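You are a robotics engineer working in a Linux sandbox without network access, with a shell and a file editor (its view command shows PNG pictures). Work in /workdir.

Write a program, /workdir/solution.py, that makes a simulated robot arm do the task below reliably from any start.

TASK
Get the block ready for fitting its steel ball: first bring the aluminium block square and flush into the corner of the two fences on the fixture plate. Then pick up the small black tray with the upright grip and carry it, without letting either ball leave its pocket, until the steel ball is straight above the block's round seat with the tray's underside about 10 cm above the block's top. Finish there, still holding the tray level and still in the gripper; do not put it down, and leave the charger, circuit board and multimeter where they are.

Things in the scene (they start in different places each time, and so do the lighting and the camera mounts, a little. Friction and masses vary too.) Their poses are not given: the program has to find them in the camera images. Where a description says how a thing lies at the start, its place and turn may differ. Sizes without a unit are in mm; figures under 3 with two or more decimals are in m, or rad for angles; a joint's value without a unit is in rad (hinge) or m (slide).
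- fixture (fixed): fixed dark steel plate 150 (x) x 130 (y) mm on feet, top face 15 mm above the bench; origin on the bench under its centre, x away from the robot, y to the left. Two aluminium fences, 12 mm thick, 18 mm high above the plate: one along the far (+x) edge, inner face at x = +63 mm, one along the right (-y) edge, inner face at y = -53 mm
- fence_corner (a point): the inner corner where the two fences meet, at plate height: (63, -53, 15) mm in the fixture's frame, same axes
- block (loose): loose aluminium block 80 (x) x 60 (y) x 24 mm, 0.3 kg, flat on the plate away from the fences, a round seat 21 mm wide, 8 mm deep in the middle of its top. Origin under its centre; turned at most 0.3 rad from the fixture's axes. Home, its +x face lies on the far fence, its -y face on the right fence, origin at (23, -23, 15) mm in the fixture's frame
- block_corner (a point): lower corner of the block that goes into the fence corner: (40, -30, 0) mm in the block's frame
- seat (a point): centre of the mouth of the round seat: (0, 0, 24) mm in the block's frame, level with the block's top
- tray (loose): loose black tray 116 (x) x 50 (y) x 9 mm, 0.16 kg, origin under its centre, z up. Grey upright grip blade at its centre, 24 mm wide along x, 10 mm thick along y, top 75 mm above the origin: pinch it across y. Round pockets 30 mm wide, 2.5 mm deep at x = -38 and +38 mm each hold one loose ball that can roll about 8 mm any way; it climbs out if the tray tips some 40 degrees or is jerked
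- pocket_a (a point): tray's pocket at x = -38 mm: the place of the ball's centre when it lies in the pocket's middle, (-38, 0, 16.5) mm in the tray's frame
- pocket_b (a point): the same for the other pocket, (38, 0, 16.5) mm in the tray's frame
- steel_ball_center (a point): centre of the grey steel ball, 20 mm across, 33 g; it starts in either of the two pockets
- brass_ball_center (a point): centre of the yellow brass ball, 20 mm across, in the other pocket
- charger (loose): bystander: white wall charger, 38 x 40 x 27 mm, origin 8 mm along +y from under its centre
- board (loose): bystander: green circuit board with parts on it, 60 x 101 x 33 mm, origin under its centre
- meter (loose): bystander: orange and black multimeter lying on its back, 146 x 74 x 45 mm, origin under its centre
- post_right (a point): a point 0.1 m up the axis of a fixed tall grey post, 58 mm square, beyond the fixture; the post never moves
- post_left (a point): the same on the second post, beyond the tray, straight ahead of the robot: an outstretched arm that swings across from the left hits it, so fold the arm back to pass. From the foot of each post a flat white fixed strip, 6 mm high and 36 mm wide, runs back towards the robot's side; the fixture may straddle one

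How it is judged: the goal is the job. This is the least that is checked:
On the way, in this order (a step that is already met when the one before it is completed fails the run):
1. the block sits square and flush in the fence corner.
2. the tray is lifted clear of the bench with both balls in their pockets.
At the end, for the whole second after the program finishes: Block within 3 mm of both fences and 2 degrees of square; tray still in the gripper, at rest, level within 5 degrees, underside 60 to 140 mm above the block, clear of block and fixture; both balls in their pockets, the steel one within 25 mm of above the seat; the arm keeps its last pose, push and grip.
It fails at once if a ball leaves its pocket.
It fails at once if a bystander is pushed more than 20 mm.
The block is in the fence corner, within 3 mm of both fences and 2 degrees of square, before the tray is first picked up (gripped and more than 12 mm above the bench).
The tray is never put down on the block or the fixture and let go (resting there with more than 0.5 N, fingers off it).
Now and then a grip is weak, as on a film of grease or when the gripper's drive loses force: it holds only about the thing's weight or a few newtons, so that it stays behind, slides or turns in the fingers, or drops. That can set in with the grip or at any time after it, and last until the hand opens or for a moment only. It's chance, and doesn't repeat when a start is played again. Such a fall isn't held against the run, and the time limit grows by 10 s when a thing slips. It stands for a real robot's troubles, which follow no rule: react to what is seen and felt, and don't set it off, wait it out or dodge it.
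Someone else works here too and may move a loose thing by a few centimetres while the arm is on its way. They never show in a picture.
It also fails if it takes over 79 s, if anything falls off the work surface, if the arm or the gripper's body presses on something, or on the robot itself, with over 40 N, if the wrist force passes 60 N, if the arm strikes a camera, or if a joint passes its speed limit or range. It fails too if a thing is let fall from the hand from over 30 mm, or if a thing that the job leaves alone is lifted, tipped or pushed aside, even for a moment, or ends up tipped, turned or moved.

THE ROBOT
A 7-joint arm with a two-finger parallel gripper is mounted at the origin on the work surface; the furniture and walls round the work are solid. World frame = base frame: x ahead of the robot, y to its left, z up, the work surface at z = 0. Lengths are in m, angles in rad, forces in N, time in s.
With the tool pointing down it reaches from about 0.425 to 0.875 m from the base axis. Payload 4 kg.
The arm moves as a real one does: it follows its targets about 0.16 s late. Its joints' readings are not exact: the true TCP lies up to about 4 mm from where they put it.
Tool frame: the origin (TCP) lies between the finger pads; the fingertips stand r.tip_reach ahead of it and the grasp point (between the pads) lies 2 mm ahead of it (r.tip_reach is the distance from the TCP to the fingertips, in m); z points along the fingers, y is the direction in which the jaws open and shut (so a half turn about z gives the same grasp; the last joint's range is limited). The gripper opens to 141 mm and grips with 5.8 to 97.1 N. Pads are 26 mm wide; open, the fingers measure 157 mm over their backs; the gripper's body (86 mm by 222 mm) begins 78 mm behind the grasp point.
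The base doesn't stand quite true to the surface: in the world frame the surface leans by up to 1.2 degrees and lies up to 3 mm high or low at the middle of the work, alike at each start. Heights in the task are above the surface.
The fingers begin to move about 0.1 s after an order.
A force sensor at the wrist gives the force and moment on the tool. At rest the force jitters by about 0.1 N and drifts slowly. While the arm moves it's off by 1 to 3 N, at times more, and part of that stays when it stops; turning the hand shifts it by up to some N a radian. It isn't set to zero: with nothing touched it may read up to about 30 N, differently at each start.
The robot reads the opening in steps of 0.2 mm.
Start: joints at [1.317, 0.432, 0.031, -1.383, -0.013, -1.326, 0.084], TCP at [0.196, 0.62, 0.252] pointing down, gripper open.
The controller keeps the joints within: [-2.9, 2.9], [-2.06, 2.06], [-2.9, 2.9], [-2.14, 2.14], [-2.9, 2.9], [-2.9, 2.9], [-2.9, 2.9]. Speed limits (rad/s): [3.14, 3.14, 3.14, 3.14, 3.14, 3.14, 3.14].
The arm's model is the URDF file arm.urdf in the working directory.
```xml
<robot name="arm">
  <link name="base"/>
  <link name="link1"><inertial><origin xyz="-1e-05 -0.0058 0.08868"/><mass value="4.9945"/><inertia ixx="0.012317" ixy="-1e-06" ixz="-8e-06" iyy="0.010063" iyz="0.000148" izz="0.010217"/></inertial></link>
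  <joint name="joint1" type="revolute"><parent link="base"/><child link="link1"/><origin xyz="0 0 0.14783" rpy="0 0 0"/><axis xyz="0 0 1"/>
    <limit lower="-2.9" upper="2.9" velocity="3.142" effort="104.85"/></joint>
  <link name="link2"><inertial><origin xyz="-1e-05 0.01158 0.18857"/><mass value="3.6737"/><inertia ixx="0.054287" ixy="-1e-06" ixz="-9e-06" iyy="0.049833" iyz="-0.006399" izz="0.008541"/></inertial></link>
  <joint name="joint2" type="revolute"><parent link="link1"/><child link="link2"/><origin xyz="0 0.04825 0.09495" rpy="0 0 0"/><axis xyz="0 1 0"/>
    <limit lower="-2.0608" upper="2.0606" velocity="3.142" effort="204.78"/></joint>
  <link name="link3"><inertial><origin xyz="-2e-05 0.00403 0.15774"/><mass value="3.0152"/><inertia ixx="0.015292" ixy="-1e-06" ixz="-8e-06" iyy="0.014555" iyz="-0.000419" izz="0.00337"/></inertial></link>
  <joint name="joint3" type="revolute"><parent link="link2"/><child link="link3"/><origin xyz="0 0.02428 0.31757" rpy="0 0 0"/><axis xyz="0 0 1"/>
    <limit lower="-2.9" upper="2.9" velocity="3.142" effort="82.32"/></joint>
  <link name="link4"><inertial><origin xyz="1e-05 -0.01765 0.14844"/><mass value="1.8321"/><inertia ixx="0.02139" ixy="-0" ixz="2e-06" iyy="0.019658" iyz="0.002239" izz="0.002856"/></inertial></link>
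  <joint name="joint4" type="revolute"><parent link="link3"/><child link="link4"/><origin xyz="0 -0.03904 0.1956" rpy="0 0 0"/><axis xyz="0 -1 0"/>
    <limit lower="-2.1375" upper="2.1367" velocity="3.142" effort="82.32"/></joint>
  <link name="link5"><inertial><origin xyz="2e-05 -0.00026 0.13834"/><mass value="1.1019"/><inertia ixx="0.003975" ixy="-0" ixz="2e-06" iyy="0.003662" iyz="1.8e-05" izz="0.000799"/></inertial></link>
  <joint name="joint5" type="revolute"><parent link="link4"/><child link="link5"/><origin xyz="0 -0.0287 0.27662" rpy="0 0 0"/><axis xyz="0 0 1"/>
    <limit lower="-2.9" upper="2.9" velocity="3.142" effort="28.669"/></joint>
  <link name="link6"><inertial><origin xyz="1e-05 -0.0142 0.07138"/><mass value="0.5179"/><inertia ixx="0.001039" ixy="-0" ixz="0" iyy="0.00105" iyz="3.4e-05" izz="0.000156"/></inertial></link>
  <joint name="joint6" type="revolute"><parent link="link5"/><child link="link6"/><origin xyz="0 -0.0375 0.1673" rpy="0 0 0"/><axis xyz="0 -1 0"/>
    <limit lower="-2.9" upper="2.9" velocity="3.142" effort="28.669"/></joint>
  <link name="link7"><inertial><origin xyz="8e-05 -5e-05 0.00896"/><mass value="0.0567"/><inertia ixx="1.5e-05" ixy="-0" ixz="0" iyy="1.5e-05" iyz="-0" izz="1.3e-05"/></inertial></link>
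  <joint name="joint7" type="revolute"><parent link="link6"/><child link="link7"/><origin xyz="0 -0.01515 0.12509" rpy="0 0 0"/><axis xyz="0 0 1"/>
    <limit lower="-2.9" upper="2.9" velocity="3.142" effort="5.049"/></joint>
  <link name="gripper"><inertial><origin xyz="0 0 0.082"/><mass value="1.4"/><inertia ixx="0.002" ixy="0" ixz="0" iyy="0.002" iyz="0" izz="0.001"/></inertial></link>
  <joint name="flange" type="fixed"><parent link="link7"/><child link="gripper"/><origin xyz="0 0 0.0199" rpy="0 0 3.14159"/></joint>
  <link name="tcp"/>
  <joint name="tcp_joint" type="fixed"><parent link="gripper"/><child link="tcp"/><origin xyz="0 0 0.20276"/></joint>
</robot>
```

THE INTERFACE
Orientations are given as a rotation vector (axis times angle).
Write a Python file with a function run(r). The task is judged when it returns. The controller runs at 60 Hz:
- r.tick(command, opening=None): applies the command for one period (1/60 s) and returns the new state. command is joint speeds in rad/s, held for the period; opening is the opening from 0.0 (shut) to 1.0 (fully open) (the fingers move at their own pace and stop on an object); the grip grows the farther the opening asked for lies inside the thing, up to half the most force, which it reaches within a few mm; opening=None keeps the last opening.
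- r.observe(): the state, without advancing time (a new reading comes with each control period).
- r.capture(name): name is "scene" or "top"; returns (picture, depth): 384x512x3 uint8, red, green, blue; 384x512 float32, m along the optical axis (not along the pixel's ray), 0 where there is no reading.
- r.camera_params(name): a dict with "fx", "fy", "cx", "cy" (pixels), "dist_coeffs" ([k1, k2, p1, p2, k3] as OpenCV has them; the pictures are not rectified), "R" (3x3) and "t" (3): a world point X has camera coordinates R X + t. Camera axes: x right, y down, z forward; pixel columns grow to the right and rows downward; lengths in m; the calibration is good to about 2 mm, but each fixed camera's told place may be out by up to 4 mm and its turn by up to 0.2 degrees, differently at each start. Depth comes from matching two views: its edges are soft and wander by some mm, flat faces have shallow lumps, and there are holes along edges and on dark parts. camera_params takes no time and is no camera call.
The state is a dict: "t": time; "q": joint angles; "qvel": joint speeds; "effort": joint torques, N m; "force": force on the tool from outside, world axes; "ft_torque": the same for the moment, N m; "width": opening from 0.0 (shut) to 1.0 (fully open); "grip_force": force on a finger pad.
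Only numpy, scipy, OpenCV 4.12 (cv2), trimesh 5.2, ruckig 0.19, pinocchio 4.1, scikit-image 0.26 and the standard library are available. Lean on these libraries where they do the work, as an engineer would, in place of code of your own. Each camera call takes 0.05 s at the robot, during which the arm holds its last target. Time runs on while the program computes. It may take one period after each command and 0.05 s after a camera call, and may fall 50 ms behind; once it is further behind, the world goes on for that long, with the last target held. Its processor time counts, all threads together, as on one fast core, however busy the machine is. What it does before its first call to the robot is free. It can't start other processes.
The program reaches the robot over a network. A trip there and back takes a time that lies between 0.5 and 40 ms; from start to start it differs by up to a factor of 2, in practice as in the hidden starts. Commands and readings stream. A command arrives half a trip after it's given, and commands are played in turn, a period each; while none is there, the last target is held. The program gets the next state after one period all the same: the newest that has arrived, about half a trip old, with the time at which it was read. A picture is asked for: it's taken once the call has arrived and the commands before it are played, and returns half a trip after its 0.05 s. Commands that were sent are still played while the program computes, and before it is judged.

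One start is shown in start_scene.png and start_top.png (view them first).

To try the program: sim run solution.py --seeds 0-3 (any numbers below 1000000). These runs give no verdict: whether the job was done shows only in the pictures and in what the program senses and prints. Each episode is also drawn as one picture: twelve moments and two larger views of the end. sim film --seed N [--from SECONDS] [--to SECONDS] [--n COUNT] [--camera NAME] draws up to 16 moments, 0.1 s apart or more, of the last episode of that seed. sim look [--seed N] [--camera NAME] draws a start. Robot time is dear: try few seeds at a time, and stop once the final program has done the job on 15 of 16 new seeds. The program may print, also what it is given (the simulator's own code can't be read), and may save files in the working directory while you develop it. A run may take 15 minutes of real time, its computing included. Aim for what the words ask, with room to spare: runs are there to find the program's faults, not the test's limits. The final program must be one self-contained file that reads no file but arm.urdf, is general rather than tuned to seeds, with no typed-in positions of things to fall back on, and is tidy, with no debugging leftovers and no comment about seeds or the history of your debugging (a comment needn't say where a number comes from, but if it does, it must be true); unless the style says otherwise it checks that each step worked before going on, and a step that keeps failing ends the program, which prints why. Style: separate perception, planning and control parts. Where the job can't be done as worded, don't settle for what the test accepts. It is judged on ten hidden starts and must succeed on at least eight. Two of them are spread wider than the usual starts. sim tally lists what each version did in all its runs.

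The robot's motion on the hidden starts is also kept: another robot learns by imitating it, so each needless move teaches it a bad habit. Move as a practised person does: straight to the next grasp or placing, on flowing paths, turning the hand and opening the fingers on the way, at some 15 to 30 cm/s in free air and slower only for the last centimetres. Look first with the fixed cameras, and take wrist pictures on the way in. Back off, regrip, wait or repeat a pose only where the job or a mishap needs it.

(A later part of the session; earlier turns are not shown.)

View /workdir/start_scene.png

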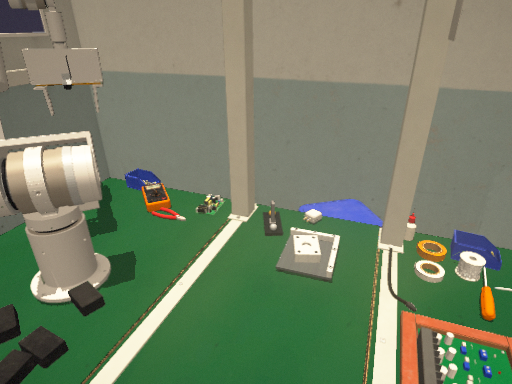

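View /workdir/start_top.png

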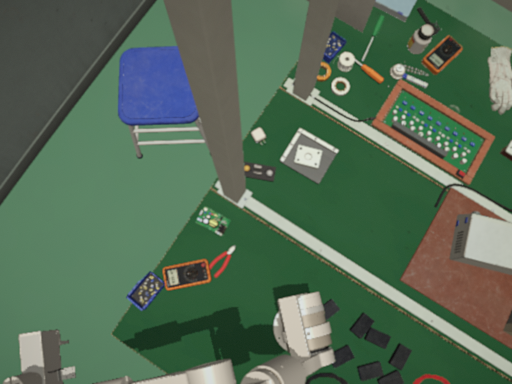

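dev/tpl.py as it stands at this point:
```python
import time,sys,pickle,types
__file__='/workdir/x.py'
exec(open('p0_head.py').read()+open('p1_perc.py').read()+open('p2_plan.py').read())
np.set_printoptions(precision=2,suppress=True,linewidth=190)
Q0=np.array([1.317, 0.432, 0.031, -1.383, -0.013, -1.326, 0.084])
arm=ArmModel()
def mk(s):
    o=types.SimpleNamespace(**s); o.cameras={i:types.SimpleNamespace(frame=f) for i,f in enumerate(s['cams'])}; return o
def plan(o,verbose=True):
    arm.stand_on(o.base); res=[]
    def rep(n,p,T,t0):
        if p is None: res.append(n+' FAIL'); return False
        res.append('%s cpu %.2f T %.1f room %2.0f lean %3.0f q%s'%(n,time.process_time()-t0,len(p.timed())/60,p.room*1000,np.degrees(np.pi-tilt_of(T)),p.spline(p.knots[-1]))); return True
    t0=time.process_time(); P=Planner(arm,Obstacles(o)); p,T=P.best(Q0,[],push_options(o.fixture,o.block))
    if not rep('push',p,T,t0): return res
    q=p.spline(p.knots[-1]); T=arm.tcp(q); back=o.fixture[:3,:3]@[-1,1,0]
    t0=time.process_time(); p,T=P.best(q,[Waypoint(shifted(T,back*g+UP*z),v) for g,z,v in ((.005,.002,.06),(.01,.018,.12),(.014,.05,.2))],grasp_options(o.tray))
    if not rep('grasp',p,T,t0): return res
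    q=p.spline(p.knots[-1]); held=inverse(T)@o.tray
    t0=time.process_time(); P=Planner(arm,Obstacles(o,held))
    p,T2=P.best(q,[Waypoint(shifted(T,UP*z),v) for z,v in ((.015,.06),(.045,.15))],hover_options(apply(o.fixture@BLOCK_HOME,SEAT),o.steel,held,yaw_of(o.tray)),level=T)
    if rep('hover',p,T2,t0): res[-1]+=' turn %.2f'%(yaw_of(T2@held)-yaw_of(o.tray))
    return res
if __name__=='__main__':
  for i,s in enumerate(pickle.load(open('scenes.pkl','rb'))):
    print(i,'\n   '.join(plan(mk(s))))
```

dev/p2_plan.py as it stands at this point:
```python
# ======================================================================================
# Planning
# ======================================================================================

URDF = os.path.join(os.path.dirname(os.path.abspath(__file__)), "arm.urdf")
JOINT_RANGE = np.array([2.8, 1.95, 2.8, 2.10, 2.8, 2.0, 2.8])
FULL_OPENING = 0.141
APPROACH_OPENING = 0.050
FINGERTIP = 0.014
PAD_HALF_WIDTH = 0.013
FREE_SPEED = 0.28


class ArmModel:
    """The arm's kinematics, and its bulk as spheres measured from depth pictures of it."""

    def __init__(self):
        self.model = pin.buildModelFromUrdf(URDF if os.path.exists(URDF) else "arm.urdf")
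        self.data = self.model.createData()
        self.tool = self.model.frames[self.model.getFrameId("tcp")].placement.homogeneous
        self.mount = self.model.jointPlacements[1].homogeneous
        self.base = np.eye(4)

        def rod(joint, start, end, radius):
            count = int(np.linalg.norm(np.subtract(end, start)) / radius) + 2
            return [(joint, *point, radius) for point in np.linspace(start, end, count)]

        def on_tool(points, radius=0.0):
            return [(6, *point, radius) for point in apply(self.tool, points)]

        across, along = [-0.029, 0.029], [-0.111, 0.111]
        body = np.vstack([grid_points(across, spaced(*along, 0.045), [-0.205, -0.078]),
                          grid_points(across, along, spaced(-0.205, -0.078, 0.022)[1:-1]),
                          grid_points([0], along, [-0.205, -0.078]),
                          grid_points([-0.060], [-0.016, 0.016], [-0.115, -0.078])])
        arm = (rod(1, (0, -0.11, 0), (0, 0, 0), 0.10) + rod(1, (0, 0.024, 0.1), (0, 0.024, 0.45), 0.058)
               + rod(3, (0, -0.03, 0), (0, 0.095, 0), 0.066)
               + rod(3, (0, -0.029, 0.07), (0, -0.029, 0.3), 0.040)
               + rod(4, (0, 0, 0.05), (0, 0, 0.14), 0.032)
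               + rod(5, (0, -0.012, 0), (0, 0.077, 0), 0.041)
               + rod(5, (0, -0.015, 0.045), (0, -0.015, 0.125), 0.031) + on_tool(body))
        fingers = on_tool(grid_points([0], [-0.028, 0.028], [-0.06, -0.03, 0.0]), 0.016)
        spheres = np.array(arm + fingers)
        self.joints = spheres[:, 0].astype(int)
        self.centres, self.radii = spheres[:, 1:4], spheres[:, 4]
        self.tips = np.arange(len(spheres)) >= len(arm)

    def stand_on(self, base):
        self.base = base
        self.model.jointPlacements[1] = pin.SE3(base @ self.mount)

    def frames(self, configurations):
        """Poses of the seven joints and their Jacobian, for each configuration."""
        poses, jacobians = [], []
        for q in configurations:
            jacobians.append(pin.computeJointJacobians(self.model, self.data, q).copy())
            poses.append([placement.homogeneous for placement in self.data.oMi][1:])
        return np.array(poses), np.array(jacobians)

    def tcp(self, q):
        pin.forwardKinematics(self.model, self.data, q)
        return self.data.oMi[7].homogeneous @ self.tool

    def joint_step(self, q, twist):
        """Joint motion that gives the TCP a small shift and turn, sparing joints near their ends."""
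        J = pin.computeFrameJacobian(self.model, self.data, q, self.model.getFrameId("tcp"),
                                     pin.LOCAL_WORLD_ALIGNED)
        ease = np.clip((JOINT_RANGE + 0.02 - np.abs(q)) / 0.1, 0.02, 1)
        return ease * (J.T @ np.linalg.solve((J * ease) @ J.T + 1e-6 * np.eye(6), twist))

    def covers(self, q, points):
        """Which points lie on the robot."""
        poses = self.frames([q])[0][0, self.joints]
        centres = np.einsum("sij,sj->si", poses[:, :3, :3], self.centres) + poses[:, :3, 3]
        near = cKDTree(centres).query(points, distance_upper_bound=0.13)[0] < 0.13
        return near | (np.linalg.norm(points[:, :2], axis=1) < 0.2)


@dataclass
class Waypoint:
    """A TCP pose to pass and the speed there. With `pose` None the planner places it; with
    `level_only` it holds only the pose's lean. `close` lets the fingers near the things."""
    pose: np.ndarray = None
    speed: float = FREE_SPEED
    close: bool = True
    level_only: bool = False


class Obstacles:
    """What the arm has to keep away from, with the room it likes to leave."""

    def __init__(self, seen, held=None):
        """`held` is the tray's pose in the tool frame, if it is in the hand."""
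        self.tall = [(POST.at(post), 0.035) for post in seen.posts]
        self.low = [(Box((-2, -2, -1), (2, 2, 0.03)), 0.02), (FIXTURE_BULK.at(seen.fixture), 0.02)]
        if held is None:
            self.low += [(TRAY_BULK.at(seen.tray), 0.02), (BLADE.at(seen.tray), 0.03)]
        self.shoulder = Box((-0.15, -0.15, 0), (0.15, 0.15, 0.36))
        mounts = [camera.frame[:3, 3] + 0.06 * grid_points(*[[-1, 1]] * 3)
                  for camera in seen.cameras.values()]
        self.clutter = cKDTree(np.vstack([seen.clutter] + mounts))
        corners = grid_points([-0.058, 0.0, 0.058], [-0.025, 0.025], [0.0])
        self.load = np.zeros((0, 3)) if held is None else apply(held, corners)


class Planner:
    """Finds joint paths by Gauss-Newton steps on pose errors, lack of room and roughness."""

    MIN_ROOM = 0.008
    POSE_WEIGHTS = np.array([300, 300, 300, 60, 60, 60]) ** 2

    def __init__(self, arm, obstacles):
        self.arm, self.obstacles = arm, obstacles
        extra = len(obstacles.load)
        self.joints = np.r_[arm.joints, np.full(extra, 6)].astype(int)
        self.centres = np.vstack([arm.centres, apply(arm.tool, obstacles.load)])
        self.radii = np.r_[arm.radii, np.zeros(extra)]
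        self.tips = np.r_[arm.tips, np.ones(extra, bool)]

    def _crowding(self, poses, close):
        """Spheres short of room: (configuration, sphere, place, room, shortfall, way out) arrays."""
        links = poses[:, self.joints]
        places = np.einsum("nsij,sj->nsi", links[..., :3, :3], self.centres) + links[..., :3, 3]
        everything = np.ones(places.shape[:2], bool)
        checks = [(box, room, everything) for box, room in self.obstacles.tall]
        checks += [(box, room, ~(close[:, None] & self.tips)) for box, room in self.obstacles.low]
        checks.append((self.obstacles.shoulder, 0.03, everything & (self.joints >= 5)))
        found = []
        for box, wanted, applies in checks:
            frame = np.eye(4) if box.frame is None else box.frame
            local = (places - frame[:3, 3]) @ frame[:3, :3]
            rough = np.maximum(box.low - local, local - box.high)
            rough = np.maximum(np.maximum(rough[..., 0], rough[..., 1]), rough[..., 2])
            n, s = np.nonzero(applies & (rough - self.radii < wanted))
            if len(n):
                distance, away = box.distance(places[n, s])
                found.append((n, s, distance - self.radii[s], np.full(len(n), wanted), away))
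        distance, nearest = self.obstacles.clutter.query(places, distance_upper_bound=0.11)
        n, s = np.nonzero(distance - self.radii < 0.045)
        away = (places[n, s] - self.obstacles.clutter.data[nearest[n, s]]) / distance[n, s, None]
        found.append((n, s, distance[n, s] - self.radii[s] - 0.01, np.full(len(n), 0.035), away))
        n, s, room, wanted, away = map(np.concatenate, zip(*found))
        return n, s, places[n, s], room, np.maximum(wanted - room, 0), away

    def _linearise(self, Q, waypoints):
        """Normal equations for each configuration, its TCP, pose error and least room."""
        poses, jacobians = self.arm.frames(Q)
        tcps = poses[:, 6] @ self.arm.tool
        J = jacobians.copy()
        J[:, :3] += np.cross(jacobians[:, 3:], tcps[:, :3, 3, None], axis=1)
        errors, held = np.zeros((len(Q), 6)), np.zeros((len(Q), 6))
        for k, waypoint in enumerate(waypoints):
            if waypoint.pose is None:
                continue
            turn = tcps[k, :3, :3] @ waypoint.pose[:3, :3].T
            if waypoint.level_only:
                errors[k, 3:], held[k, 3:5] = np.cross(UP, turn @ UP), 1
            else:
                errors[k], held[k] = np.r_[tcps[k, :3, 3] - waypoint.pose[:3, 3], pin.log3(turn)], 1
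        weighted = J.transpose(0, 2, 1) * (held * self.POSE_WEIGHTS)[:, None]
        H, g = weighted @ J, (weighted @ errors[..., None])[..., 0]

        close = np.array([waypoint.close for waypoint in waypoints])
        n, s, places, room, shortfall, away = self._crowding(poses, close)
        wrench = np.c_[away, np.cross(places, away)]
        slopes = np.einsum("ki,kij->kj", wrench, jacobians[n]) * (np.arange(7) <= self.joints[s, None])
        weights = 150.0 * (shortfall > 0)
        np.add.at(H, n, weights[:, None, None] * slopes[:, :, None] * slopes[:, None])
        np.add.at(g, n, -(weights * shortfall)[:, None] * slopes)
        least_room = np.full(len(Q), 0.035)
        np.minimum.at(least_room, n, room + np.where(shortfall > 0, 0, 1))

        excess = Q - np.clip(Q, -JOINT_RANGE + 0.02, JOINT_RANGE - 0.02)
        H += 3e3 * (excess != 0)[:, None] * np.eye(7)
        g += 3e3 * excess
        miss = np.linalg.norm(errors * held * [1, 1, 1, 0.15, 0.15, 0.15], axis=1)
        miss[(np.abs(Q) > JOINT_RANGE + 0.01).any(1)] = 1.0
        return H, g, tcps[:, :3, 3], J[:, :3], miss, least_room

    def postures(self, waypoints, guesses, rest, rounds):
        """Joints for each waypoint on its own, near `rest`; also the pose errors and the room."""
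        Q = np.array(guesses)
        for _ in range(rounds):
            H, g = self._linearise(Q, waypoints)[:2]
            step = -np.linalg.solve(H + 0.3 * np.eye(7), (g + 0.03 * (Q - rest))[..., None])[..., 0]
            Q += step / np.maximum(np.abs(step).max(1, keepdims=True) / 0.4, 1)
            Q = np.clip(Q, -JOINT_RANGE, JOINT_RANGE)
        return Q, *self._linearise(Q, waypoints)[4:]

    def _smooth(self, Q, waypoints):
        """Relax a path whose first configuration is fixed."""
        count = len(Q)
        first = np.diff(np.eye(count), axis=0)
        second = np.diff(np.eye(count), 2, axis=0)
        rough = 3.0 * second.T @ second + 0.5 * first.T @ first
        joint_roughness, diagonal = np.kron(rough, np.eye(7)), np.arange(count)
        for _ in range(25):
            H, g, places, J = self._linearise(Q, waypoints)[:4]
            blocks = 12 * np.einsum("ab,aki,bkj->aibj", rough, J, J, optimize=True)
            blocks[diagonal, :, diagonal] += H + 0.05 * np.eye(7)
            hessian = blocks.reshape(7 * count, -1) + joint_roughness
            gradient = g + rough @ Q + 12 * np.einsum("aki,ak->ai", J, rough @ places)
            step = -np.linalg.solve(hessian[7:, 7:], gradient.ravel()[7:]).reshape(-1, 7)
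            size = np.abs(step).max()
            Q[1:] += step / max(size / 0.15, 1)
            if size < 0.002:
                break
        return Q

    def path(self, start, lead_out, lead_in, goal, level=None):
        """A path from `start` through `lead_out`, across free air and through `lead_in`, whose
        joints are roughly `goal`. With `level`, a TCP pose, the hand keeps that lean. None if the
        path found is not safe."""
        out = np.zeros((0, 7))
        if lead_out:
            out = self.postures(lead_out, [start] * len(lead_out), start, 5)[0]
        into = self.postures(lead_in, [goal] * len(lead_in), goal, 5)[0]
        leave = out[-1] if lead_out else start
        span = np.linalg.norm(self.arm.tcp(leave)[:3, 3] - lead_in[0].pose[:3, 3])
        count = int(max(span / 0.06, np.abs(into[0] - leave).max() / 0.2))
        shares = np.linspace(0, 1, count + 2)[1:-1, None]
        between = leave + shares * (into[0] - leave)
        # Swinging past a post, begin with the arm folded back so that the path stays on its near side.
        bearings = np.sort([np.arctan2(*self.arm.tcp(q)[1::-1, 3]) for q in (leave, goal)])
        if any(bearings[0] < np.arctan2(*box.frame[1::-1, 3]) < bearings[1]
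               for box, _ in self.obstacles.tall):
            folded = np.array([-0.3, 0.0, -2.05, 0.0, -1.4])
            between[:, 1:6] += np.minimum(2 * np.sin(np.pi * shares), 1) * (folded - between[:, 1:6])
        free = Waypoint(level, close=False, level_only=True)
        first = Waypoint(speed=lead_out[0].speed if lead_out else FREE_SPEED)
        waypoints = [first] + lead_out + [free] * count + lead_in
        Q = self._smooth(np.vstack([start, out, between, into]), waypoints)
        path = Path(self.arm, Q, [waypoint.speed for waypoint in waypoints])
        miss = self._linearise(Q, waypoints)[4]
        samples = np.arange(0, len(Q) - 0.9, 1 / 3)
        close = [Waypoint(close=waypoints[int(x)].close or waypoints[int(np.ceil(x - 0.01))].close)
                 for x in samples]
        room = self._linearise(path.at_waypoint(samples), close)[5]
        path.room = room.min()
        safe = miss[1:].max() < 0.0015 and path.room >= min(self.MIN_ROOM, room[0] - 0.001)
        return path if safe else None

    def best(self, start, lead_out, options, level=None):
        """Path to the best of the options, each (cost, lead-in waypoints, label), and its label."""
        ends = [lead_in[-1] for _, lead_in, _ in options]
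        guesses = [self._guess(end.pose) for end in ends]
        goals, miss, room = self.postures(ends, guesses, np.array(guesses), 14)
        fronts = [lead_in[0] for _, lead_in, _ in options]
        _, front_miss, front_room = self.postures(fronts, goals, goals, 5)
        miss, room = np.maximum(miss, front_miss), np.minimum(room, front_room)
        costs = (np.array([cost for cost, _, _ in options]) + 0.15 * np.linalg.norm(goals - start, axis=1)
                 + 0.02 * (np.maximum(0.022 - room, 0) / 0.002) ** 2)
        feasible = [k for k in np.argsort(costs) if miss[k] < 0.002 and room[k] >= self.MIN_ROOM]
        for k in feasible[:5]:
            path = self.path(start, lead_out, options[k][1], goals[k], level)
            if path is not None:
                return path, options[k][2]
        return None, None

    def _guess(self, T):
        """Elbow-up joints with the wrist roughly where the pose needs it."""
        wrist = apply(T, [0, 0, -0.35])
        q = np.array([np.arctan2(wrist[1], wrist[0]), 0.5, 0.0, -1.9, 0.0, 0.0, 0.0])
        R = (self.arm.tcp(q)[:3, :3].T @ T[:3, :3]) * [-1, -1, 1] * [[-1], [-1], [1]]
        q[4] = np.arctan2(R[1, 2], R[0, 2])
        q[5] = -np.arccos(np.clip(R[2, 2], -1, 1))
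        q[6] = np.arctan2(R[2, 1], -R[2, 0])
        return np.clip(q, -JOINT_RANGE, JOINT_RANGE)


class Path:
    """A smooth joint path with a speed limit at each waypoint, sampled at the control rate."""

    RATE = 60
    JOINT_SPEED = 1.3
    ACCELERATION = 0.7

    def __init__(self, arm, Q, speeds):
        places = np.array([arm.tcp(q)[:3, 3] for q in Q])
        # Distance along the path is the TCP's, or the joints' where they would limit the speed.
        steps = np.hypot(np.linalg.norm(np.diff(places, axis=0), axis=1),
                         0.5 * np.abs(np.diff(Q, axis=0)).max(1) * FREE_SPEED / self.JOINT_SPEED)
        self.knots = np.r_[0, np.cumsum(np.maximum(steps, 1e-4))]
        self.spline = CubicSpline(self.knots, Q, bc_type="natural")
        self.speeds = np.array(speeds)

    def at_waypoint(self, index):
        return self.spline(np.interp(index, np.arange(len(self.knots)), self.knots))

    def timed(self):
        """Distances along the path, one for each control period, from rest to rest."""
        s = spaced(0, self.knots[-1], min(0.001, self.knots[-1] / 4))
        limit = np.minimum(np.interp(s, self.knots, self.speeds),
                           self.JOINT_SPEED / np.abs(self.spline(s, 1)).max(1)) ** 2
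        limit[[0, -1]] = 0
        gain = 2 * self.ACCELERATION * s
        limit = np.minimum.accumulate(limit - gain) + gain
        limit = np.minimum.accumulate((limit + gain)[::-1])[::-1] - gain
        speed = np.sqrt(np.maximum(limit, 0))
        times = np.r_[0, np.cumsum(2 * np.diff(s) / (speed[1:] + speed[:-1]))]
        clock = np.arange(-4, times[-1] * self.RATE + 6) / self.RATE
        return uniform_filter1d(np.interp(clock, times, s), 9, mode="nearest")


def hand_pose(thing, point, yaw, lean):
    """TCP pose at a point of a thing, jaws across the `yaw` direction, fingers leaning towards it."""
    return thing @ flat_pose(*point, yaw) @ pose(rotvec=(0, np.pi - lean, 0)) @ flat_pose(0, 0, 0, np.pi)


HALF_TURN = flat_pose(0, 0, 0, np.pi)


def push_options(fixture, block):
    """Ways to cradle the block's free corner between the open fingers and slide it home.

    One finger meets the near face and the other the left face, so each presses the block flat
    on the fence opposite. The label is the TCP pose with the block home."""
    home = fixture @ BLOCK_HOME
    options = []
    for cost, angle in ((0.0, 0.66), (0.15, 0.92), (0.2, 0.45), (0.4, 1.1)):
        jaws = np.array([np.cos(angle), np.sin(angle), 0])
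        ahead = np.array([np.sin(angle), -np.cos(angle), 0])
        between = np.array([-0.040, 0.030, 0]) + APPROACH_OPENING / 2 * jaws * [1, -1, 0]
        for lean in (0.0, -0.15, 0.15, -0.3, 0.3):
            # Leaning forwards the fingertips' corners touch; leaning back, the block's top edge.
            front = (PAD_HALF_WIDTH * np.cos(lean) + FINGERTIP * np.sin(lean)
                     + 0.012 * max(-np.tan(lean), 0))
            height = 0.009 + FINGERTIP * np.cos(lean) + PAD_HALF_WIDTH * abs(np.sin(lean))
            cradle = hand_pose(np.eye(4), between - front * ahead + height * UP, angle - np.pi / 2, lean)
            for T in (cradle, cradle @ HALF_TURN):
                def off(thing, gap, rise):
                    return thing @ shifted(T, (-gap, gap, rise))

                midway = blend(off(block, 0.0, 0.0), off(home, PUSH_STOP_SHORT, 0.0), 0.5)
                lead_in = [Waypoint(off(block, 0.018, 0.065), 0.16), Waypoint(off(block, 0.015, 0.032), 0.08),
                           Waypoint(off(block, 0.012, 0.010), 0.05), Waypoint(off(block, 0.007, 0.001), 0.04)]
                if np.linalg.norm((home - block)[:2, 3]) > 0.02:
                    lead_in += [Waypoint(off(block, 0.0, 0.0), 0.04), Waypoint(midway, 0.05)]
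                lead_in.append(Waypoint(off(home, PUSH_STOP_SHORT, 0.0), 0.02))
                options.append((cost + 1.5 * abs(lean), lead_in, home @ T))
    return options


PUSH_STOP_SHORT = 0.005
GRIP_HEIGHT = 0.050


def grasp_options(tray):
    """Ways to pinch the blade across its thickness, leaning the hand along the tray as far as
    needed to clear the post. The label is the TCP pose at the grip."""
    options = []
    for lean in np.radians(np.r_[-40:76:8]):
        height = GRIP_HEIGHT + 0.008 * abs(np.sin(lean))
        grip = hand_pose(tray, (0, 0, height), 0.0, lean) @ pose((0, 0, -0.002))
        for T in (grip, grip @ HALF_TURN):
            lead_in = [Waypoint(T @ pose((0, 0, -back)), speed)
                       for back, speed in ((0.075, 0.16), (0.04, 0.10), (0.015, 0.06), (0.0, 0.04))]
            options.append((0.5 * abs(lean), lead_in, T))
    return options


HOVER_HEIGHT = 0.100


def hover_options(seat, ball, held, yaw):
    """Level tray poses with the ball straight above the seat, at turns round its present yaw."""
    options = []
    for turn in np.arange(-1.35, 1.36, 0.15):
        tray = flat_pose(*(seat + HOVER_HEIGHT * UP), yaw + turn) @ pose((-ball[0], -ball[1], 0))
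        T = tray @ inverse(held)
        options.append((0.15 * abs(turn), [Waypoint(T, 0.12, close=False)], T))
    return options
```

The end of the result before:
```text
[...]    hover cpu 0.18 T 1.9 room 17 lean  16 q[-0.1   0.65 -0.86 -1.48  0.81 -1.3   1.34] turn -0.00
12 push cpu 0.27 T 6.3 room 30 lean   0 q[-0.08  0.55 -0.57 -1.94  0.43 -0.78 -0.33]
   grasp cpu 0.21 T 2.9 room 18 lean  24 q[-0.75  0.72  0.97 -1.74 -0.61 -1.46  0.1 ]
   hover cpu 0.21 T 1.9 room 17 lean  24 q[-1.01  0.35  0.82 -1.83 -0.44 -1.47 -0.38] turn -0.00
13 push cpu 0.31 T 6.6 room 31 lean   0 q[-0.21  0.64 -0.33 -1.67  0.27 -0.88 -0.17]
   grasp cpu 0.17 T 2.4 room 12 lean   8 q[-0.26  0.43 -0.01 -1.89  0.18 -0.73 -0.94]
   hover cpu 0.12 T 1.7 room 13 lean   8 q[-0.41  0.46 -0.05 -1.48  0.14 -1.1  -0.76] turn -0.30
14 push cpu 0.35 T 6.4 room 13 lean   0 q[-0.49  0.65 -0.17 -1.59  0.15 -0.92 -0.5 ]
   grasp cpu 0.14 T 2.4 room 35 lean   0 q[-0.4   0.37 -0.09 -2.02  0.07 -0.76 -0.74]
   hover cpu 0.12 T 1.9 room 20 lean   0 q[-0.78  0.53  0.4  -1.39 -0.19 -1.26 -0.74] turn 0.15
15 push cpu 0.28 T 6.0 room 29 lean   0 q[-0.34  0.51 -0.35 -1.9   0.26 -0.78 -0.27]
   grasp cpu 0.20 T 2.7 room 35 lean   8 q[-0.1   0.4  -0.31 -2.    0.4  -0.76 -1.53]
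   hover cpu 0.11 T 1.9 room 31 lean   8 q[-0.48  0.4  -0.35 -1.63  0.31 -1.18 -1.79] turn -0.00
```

```bash
cd /workdir/dev; python - <<'E'
s=open('p2_plan.py').read()
s=s.replace("spaced(*along, 0.045)","spaced(*along, 0.023)")
s=s.replace('''        checks = [(box, room, everything) for box, room in self.obstacles.tall]
        checks += [(box, room, ~(close[:, None] & self.tips)) for box, room in self.obstacles.low]
        checks.append((self.obstacles.shoulder, 0.03, everything & (self.joints >= 5)))
''','''        modest = np.full(len(places), 0.025)
        checks = [(box, np.where(close, 0.035, 0.06), everything) for box in self.obstacles.tall]
        checks += [(box, modest, ~(close[:, None] & self.tips)) for box in self.obstacles.low]
        checks.append((self.obstacles.shoulder, modest, everything & (self.joints >= 5)))
''')
s=s.replace("(rough - self.radii < wanted))","(rough - self.radii < wanted[:, None]))")
s=s.replace("np.full(len(n), wanted), away))","wanted[n], away))")
s=s.replace("self.tall = [(POST.at(post), 0.035) for post in seen.posts]","self.tall = [POST.at(post) for post in seen.posts]")
s=s.replace("self.low = [(Box((-2, -2, -1), (2, 2, 0.03)), 0.02), (FIXTURE_BULK.at(seen.fixture), 0.02)]","self.low = [Box((-2, -2, -1), (2, 2, 0.03)), FIXTURE_BULK.at(seen.fixture)]")
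s=s.replace("[(TRAY_BULK.at(seen.tray), 0.02), (BLADE.at(seen.tray), 0.03)]","[TRAY_BULK.at(seen.tray), BLADE.at(seen.tray)]")
s=s.replace("for box, _ in self.obstacles.tall","for box in self.obstacles.tall")
s=s.replace('"""What the arm has to keep away from, with the room it likes to leave."""','"""What the arm has to keep away from."""')
s=s.replace("np.minimum.at(least_room, n, room + np.where(shortfall > 0, 0, 1))","np.minimum.at(least_room, n, np.where(shortfall > 0, room, 1))")
a=s.index("    def best(self"); b=s.index("    def _guess")
s=s[:a]+'''    def best(self, start, lead_out, options, level=None):
        """Path to the best of the options, each (cost, lead-in waypoints, label), and its label."""
        waiting = sorted(options, key=lambda option: option[0])
        rated, tries = [], 0
        while (waiting or rated) and tries < 6:
            if waiting and (not rated or rated[0][0] > waiting[0][0] + 0.25):
                rated = sorted(rated + self._rate(start, waiting[:12]), key=lambda entry: entry[0])
                waiting = waiting[12:]
                continue
            _, lead_in, label, goal = rated.pop(0)
            path = self.path(start, lead_out, lead_in, goal, level)
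            if path is not None:
                return path, label
            tries += 1
        return None, None

    def _rate(self, start, options):
        """The options that can be reached, with costs for distance and tightness, and their joints."""
        costs, lead_ins, labels = zip(*options)
        ends = [lead_in[-1] for lead_in in lead_ins]
        guesses = np.array([self._guess(end.pose) for end in ends])
        goals, miss, room = self.postures(ends, guesses, guesses, 14)
        _, front_miss, front_room = self.postures([lead_in[0] for lead_in in lead_ins], goals, goals, 5)
        miss, room = np.maximum(miss, front_miss), np.minimum(room, front_room)
        costs = (costs + 0.15 * np.linalg.norm(goals - start, axis=1)
                 + 0.02 * (np.maximum(0.024 - room, 0) / 0.002) ** 2)
        return [entry for entry, good in zip(zip(costs, lead_ins, labels, goals),
                                             (miss < 0.002) & (room >= self.MIN_ROOM)) if good]

'''+s[b:]
open('p2_plan.py','w').write(s)
E
cat > t2.py <<'E'
from tpl import *
o=mk(pickle.load(open('scenes.pkl','rb'))[0]); P=Planner(arm,Obstacles(o))
for c,li,T in grasp_options(o.tray)[::3]:
    q=P._guess(T); A=arm.tcp(q); print(q,pin.log3(A[:3,:3].T@T[:3,:3]),A[:3,3]-T[:3,3])
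E
python t2.py
```

```text
[ 0.03  0.5   0.   -1.9  -0.38 -1.36 -0.4 ] [-0. -0.  0.] [-0.16 -0.05  0.06]
[-0.01  0.5   0.   -1.9  -0.34 -1.23  2.7 ] [0. 0. 0.] [-0.13 -0.04  0.03]
[-0.09  0.5   0.   -1.9  -0.22 -0.97 -0.58] [-0. -0.  0.] [-0.07 -0.04 -0.01]
[-0.14  0.5   0.   -1.9  -0.13 -0.85  2.46] [0. 0. 0.] [-0.04 -0.04 -0.03]
[-0.28  0.5   0.   -1.9   0.18 -0.66 -1.05] [-0. -0.  0.] [ 0.   -0.05 -0.04]
[-0.35  0.5   0.   -1.9   0.4  -0.62  1.84] [0. 0. 0.] [ 0.02 -0.05 -0.04]
[-0.52  0.5   0.   -1.9   0.86 -0.69 -1.82] [ 0. -0.  0.] [ 0.04 -0.06 -0.01]
[-0.6   0.5   0.   -1.9   1.03 -0.78  1.13] [-0.  0.  0.] [ 0.05 -0.06  0.01]
[-0.75  0.5   0.   -1.9   1.26 -1.03 -2.25] [ 0. -0.  0.] [ 0.06 -0.07  0.08]
[-0.81  0.5   0.   -1.9   1.34 -1.16  0.82] [-0.  0.  0.] [ 0.06 -0.07  0.12]
```

```bash
cd /workdir/dev; python - <<'E'
s=open('p2_plan.py').read()
a=s.index("    def _guess"); b=s.index("class Path:")
s=s[:a].rstrip()+"\n\n\n"+s[b:]
s=s.replace("self._guess(end.pose)","self.arm.upright_joints(end.pose)")
s=s.replace('''    def covers(self''','''    def upright_joints(self, T):
        """Joints that come close to a TCP pose with the elbow straight up: a first guess."""
        shoulder, upper, fore, hand, sideways = 0.243, 0.513, 0.444, 0.348, 0.048
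        wrist = apply(T, [0, 0, -hand]) - shoulder * UP
        out = max(np.hypot(*wrist[:2]), 0.1)
        elbow = np.arccos(np.clip((wrist @ wrist - upper ** 2 - fore ** 2) / (2 * upper * fore),
                                  np.cos(JOINT_RANGE[3]), 1))
        lift = np.arctan2(out, wrist[2]) - np.arctan2(fore * np.sin(elbow), upper + fore * np.cos(elbow))
        q = np.array([np.arctan2(wrist[1], wrist[0]) + sideways / out, lift, 0, -elbow, 0, 0, 0])
        R = HALF_TURN[:3, :3] @ self.tcp(q)[:3, :3].T @ T[:3, :3] @ HALF_TURN[:3, :3]
        q[4:] = np.arctan2(R[1, 2], R[0, 2]), -np.arccos(np.clip(R[2, 2], -1, 1)), np.arctan2(R[2, 1], -R[2, 0])
        return np.clip(q, -JOINT_RANGE, JOINT_RANGE)

    def covers(self''')
s=s.replace("HALF_TURN = flat_pose(0, 0, 0, np.pi)\n\n\n","")
s=s.replace("FREE_SPEED = 0.28\n","FREE_SPEED = 0.28\nHALF_TURN = flat_pose(0, 0, 0, np.pi)\n")
s=s.replace("H + 0.3 * np.eye(7), (g + 0.03 * (Q - rest))","H + 0.4 * np.eye(7), (g + 0.2 * (Q - rest))")
s=s.replace("guesses, guesses, 14)","guesses, guesses, 10)")
open('p2_plan.py','w').write(s)
E
cat > t3.py <<'E'
from tpl import *
S=pickle.load(open('scenes.pkl','rb')); rng=np.random.default_rng(int(sys.argv[1])); Rr=flat_pose(0,0,0,0.524)
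fails=0;N=int(sys.argv[2])
for i in range(N):
    o=mk(S[i%16])
    while True:
        o.tray=Rr@flat_pose(rng.uniform(.2,.43),rng.uniform(-.48,-.315),0,rng.uniform(-.6,.6))
        o.fixture=Rr@flat_pose(rng.uniform(.13,.35),rng.uniform(-.64,-.42),0,rng.uniform(-.27,.27))
        pts=apply(o.tray,grid_points(spaced(-.058,.058,.01),[-.025,.025],[0.005]))
        if FIXTURE_BULK.at(o.fixture).distance(pts)[0].min()>0.01 and min(POST.at(p).distance(pts)[0].min() for p in o.posts)>0.02: break
    o.block=o.fixture@flat_pose(rng.uniform(-.025,.003),rng.uniform(-.002,.017),.015,rng.uniform(-.3,.3))
    o.steel=POCKETS[rng.integers(2)]
    r=plan(o); post=max(o.posts,key=lambda p:p[1,3])
    bad=any('FAIL' in x for x in r); fails+=bad
    rooms=[int(x.split('room')[1].split()[0]) for x in r if 'room' in x]
    if bad or min(rooms)<14: print(i,'tray',o.tray[:2,3],'%.2f'%yaw_of(o.tray),'post',(inverse(o.tray)@post)[:2,3]*100,'fx',o.fixture[:2,3],'%.2f'%yaw_of(o.fixture),'\n    '+'\n    '.join(r))
print('fails',fails,N)
E
export OMP_NUM_THREADS=1 OPENBLAS_NUM_THREADS=1; python tpl.py; python t3.py 0 120
```

```text
0 push cpu 0.45 T 6.3 room 35 lean   0 q[-0.35  0.58 -0.33 -1.78  0.26 -0.84 -0.25]
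   grasp cpu 0.49 T 2.7 room 22 lean  48 q[-0.41  0.57 -0.33 -2.05  1.43 -1.    0.71]
   hover cpu 0.29 T 2.1 room 20 lean  48 q[-0.82  0.59 -0.42 -1.58  1.04 -1.47  0.93] turn -0.00
1 push cpu 0.49 T 6.5 room 35 lean   0 q[-0.27  0.54 -0.44 -1.88  0.33 -0.8  -0.49]
   grasp cpu 0.33 T 2.7 room 35 lean  16 q[-0.09  0.45 -0.37 -1.93  0.63 -0.8  -1.7 ]
   hover cpu 0.18 T 2.0 room 35 lean  16 q[-0.5   0.43 -0.45 -1.61  0.49 -1.25 -1.93] turn -0.00
2 push cpu 0.42 T 6.4 room 35 lean   0 q[-0.22  0.61 -0.35 -1.72  0.28 -0.86 -0.15]
   grasp cpu 0.19 T 2.3 room 20 lean   0 q[ 0.05  0.5  -0.43 -1.89  0.31 -0.81 -0.85]
   hover cpu 0.19 T 1.8 room 21 lean   0 q[-0.22  0.56 -0.32 -1.4   0.2  -1.22 -0.86] turn -0.00
3 push cpu 0.51 T 6.3 room 35 lean   0 q[-0.5   0.59 -0.29 -1.75  0.23 -0.84 -0.4 ]
   grasp cpu 0.46 T 3.0 room 26 lean  40 q[-0.41  0.53 -0.22 -1.95  1.1  -0.95  0.89]
   hover cpu 0.22 T 2.4 room 25 lean  40 q[-0.95  0.65 -0.26 -1.36  0.77 -1.56  0.94] turn -0.00
4 push cpu 0.37 T 6.4 room 35 lean   0 q[-0.14  0.53 -0.41 -1.89  0.31 -0.79 -0.41]
   grasp cpu 0.31 T 2.5 room 29 lean  16 q[ 0.15  0.4  -0.58 -2.08  0.76 -0.68 -1.49]
   hover cpu 0.27 T 1.8 room 19 lean  16 q[-0.1   0.42 -0.75 -1.71  0.63 -1.13 -1.6 ] turn -0.00
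5 push cpu 0.51 T 6.5 room 35 lean   0 q[-0.33  0.64 -0.25 -1.64  0.21 -0.89 -0.3 ]
   grasp cpu 0.30 T 2.7 room 20 lean  16 q[-0.19  0.45 -0.22 -1.91  0.54 -0.75 -1.54]
   hover cpu 0.25 T 1.9 room 19 lean  16 q[-0.54  0.52 -0.23 -1.43  0.43 -1.22 -1.65] turn -0.00
6 push cpu 0.41 T 6.5 room 35 lean   0 q[-0.26  0.53 -0.4  -1.87  0.29 -0.8  -0.52]
   grasp cpu 0.24 T 2.6 room 35 lean  16 q[ 0.37  0.56 -0.97 -2.08  1.02 -0.73 -1.31]
   hover cpu 0.24 T 1.8 room 35 lean  16 q[ 0.09  0.56 -1.13 -1.75  0.85 -1.12 -1.37] turn -0.00
7 push cpu 0.42 T 6.1 room 35 lean   0 q[-0.22  0.54 -0.38 -1.86  0.29 -0.8  -0.2 ]
   grasp cpu 0.44 T 2.8 room 19 lean  48 q[ 0.01  0.83 -0.93 -2.06  1.74 -1.36  0.7 ]
   hover cpu 0.28 T 1.9 room 18 lean  48 q[-0.15  0.56 -1.15 -2.02  1.52 -1.26  1.06] turn -0.45
8 push cpu 0.42 T 6.8 room 35 lean   0 q[-0.48  0.63 -0.3  -1.68  0.25 -0.88 -0.59]
   grasp cpu 0.26 T 2.4 room 35 lean   0 q[-0.3   0.48 -0.16 -1.85  0.12 -0.82 -0.94]
   hover cpu 0.17 T 1.7 room 35 lean   0 q[-0.55  0.5  -0.07 -1.43  0.05 -1.21 -1.05] turn -0.00
9 push cpu 0.47 T 6.9 room 35 lean   0 q[-0.46  0.64 -0.24 -1.64  0.2  -0.89 -0.26]
   grasp cpu 0.22 T 2.5 room 35 lean   0 q[-0.23  0.46 -0.17 -1.88  0.12 -0.81 -1.09]
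   hover cpu 0.18 T 1.9 room 35 lean   0 q[-0.58  0.51 -0.13 -1.43  0.08 -1.21 -1.34] turn -0.00
10 push cpu 0.50 T 6.6 room 35 lean   0 q[-0.46  0.64 -0.19 -1.61  0.17 -0.91 -0.19]
   grasp cpu 0.22 T 2.4 room 35 lean   0 q[-0.28  0.41 -0.09 -1.95  0.07 -0.79 -0.53]
   hover cpu 0.30 T 1.9 room 35 lean   0 q[-0.59  0.49 -0.03 -1.45  0.03 -1.21 -0.75] turn -0.00
11 push cpu 0.42 T 6.1 room 35 lean   0 q[-0.28  0.57 -0.34 -1.8   0.27 -0.82 -0.19]
   grasp cpu 0.48 T 2.9 room 19 lean  24 q[-0.18  0.38 -0.28 -2.06  0.82 -0.7  -1.77]
   hover cpu 0.24 T 1.9 room 17 lean  24 q[-0.5   0.43 -0.29 -1.59  0.61 -1.16 -1.71] turn -0.00
12 push cpu 0.42 T 6.3 room 35 lean   0 q[-0.08  0.55 -0.57 -1.94  0.43 -0.78 -0.33]
   grasp cpu 0.43 T 2.9 room 20 lean  32 q[-0.67  0.8   0.93 -1.63 -0.63 -1.63  0.11]
   hover cpu 0.34 T 1.9 room 19 lean  32 q[-0.94  0.43  0.81 -1.78 -0.52 -1.61 -0.3 ] turn -0.00
13 push cpu 0.50 T 6.7 room 35 lean   0 q[-0.19  0.64 -0.36 -1.66  0.29 -0.89 -0.19]
   grasp cpu 0.44 T 2.7 room 25 lean  40 q[-0.28  0.55 -0.45 -1.99  1.34 -0.91  0.92]
   hover cpu 0.18 T 1.7 room 24 lean  40 q[-0.39  0.54 -0.51 -1.59  1.07 -1.18  1.28] turn -0.00
14 push cpu 0.42 T 6.5 room 35 lean   0 q[-0.49  0.65 -0.18 -1.59  0.15 -0.92 -0.5 ]
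   grasp cpu 0.19 T 2.4 room 35 lean   0 q[-0.4   0.37 -0.09 -2.02  0.07 -0.76 -0.74]
   hover cpu 0.20 T 2.0 room 20 lean   0 q[-1.16  0.56  0.97 -1.5  -0.46 -1.32 -0.51] turn 0.15
15 push cpu 0.48 T 6.0 room 35 lean   0 q[-0.34  0.51 -0.35 -1.9   0.26 -0.78 -0.27]
   grasp cpu 0.25 T 2.7 room 35 lean   8 q[-0.1   0.4  -0.32 -2.    0.4  -0.76 -1.54]
   hover cpu 0.16 T 1.9 room 31 lean   8 q[-0.48  0.4  -0.36 -1.63  0.31 -1.18 -1.8 ] turn -0.00
4 tray [ 0.42 -0.14] 0.20 post [ 8.73 11.87] fx [ 0.54 -0.4 ] 0.70 
    push cpu 0.50 T 6.7 room 35 lean   0 q[-0.52  0.68 -0.11 -1.53  0.1  -0.94 -0.46]
    grasp cpu 0.62 T 3.5 room 33 lean  16 q[ 0.49  0.88 -1.3  -2.08  1.35 -1.09  1.44]
    hover cpu 0.39 T 2.7 room 13 lean  16 q[-1.08  0.55  0.68 -1.41 -0.05 -1.24  1.73] turn 0.75
7 tray [ 0.56 -0.13] 0.43 post [-2.08 14.56] fx [ 0.44 -0.23] 0.77 
    push cpu 0.35 T 6.1 room 35 lean   0 q[-0.1   0.49 -0.39 -1.95  0.28 -0.76 -0.52]
    grasp cpu 1.05 T 5.0 room 11 lean  32 q[ 0.33  1.02 -0.69 -1.27  0.26 -1.47  2.39]
    hover FAIL
9 tray [ 0.34 -0.19] 1.10 post [22.28 -3.98] fx [ 0.6  -0.36] 0.78 
    push cpu 0.31 T 6.6 room 28 lean   0 q[-0.5   0.68  0.02 -1.51 -0.   -0.96 -0.35]
    grasp cpu 0.28 T 3.0 room 28 lean   0 q[ 0.42  0.87 -1.24 -2.02  1.   -1.06  0.72]
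    hover cpu 0.24 T 2.6 room 10 lean   0 q[-0.28  0.62 -0.32 -1.29  0.21 -1.26  2.78] turn -1.35
17 tray [ 0.55 -0.14] 0.34 post [-1.91 14.42] fx [ 0.59 -0.32] 0.35 
    push cpu 0.25 T 6.4 room 33 lean   0 q[-0.38  0.66 -0.09 -1.56  0.09 -0.93  0.05]
    grasp cpu 0.85 T 2.6 room  8 lean  24 q[-0.79  0.76  1.08 -1.72 -0.66 -1.53  0.16]
    hover FAIL
24 tray [ 0.47 -0.11] 0.00 post [ 1.41 10.16] fx [ 0.55 -0.32] 0.43 
    push cpu 0.22 T 6.3 room 34 lean   0 q[-0.31  0.65 -0.25 -1.62  0.21 -0.9  -0.15]
    grasp FAIL
27 tray [ 0.52 -0.15] 0.04 post [-3.38 13.52] fx [ 0.5  -0.43] 0.51 
    push cpu 0.24 T 6.7 room 35 lean   0 q[-0.53  0.67 -0.2  -1.56  0.17 -0.92 -0.39]
    grasp cpu 0.22 T 3.1 room 27 lean  40 q[-0.7   0.9   0.95 -1.51 -0.53 -1.79  0.34]
    hover FAIL
30 tray [ 0.44 -0.13] 0.03 post [ 4.73 12.4 ] fx [ 0.53 -0.35] 0.35 
    push cpu 0.20 T 6.3 room 34 lean   0 q[-0.38  0.63 -0.21 -1.64  0.18 -0.9  -0.1 ]
    grasp cpu 0.26 T 3.0 room 14 lean  16 q[ 0.55  0.74 -1.18 -2.08  1.22 -0.87 -1.36]
    hover cpu 0.62 T 2.1 room 12 lean  16 q[ 0.09  0.75 -1.14 -1.55  0.94 -1.13 -0.96] turn -0.30
32 tray [ 0.47 -0.15] 0.09 post [ 2.01 13.9 ] fx [ 0.41 -0.32] 0.74 
    push cpu 0.22 T 6.5 room 35 lean   0 q[-0.3   0.53 -0.39 -1.88  0.29 -0.79 -0.68]
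    grasp FAIL
49 tray [ 0.49 -0.14] 0.03 post [-0.67 13.36] fx [ 0.46 -0.28] 0.68 
    push cpu 0.31 T 6.1 room 35 lean   0 q[-0.25  0.53 -0.32 -1.85  0.24 -0.81 -0.47]
    grasp FAIL
54 tray [ 0.47 -0.13] 0.15 post [ 3.17 12.07] fx [ 0.45 -0.38] 0.52 
    push cpu 0.33 T 6.6 room 35 lean   0 q[-0.43  0.59 -0.3  -1.73  0.23 -0.86 -0.44]
    grasp cpu 0.44 T 3.0 room 10 lean  24 q[ 0.49  1.04 -1.41 -2.08  1.6  -1.26 -1.77]
    hover FAIL
61 tray [ 0.58 -0.14] 0.14 post [-7.46 14.36] fx [ 0.55 -0.35] 0.56 
    push cpu 0.20 T 6.5 room 34 lean   0 q[-0.42  0.64 -0.13 -1.6   0.12 -0.91 -0.25]
    grasp cpu 0.15 T 2.8 room 26 lean   8 q[-0.85  0.61  1.   -1.83 -0.55 -1.16  0.22]
    hover FAIL
62 tray [ 0.54 -0.09] 0.07 post [-5.7   8.34] fx [ 0.57 -0.35] 0.39 
    push cpu 0.26 T 6.6 room 34 lean   0 q[-0.43  0.65 -0.09 -1.58  0.08 -0.92 -0.03]
    grasp FAIL
66 tray [ 0.52 -0.22] 0.75 post [11.48 18.07] fx [ 0.57 -0.39] 0.46 
    push cpu 0.38 T 6.8 room 33 lean   0 q[-0.51  0.69 -0.06 -1.51  0.06 -0.95 -0.14]
    grasp cpu 0.23 T 2.5 room 33 lean   0 q[-0.32  0.48 -0.   -1.83  0.03 -0.83 -1.09]
    hover cpu 0.29 T 2.2 room 12 lean   0 q[-1.01  0.51  0.75 -1.51 -0.34 -1.26 -2.32] turn 1.35
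67 tray [ 0.42 -0.12] -0.06 post [ 4.46 11.28] fx [ 0.47 -0.38] 0.47 
    push cpu 0.35 T 6.5 room 35 lean   0 q[-0.43  0.62 -0.29 -1.7   0.23 -0.87 -0.38]
    grasp FAIL
68 tray [ 0.46 -0.28] 0.14 post [ 6.28 26.89] fx [ 0.58 -0.4 ] 0.56 
    push cpu 0.28 T 7.0 room 29 lean   0 q[-0.69  0.67  0.21 -1.53 -0.14 -0.96 -0.09]
    grasp cpu 0.14 T 2.4 room 29 lean   0 q[-0.51  0.43  0.04 -1.91 -0.01 -0.8  -0.61]
    hover FAIL
69 tray [ 0.44 -0.14] -0.07 post [ 3.01 13.2 ] fx [ 0.48 -0.27] 0.43 
    push cpu 0.36 T 5.8 room 35 lean   0 q[-0.17  0.55 -0.37 -1.84  0.28 -0.8  -0.2 ]
    grasp FAIL
76 tray [ 0.53 -0.14] 0.07 post [-4.25 13.54] fx [ 0.54 -0.39] 0.70 
    push cpu 0.30 T 6.7 room 34 lean   0 q[-0.49  0.66 -0.12 -1.58  0.1  -0.92 -0.44]
    grasp cpu 0.22 T 2.9 room 24 lean  32 q[-0.56  0.76  0.7  -1.55 -0.42 -1.57  0.18]
    hover FAIL
94 tray [ 0.49 -0.12] 0.22 post [ 1.83 11.04] fx [ 0.58 -0.36] 0.51 
    push cpu 0.42 T 6.7 room 34 lean   0 q[-0.48  0.66 -0.04 -1.54  0.05 -0.94 -0.14]
    grasp FAIL
110 tray [ 0.51 -0.12] 0.37 post [ 1.37 12.2 ] fx [ 0.44 -0.28] 0.40 
    push cpu 0.27 T 6.5 room 35 lean   0 q[-0.18  0.53 -0.42 -1.88  0.31 -0.8  -0.25]
    grasp FAIL
114 tray [ 0.54 -0.11] 0.32 post [-2.03 11.45] fx [ 0.57 -0.32] 0.43 
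    push cpu 0.34 T 6.8 room 34 lean   0 q[-0.38  0.65 -0.11 -1.59  0.11 -0.91 -0.05]
    grasp FAIL
115 tray [ 0.46 -0.1 ] 0.00 post [1.19 9.2 ] fx [ 0.55 -0.36] 0.72 
    push cpu 0.29 T 7.2 room 34 lean   0 q[-0.47  0.65 -0.08 -1.59  0.08 -0.92 -0.39]
    grasp FAIL
fails 17 120
```

```bash
cd /workdir; mkdir -p data/look; time (for s in $(seq 100 179); do f=$(sim look --seed $s --camera top | sed 's/picture: //'); mv $f data/look/$s.png; done); ls data/look | wc -l; python -c "
import cv2; print(cv2.imread('data/look/100.png').shape)"
```

```text
80
(384, 512, 3)

real	6m1.945s
user	0m4.555s
sys	0m1.890s
```

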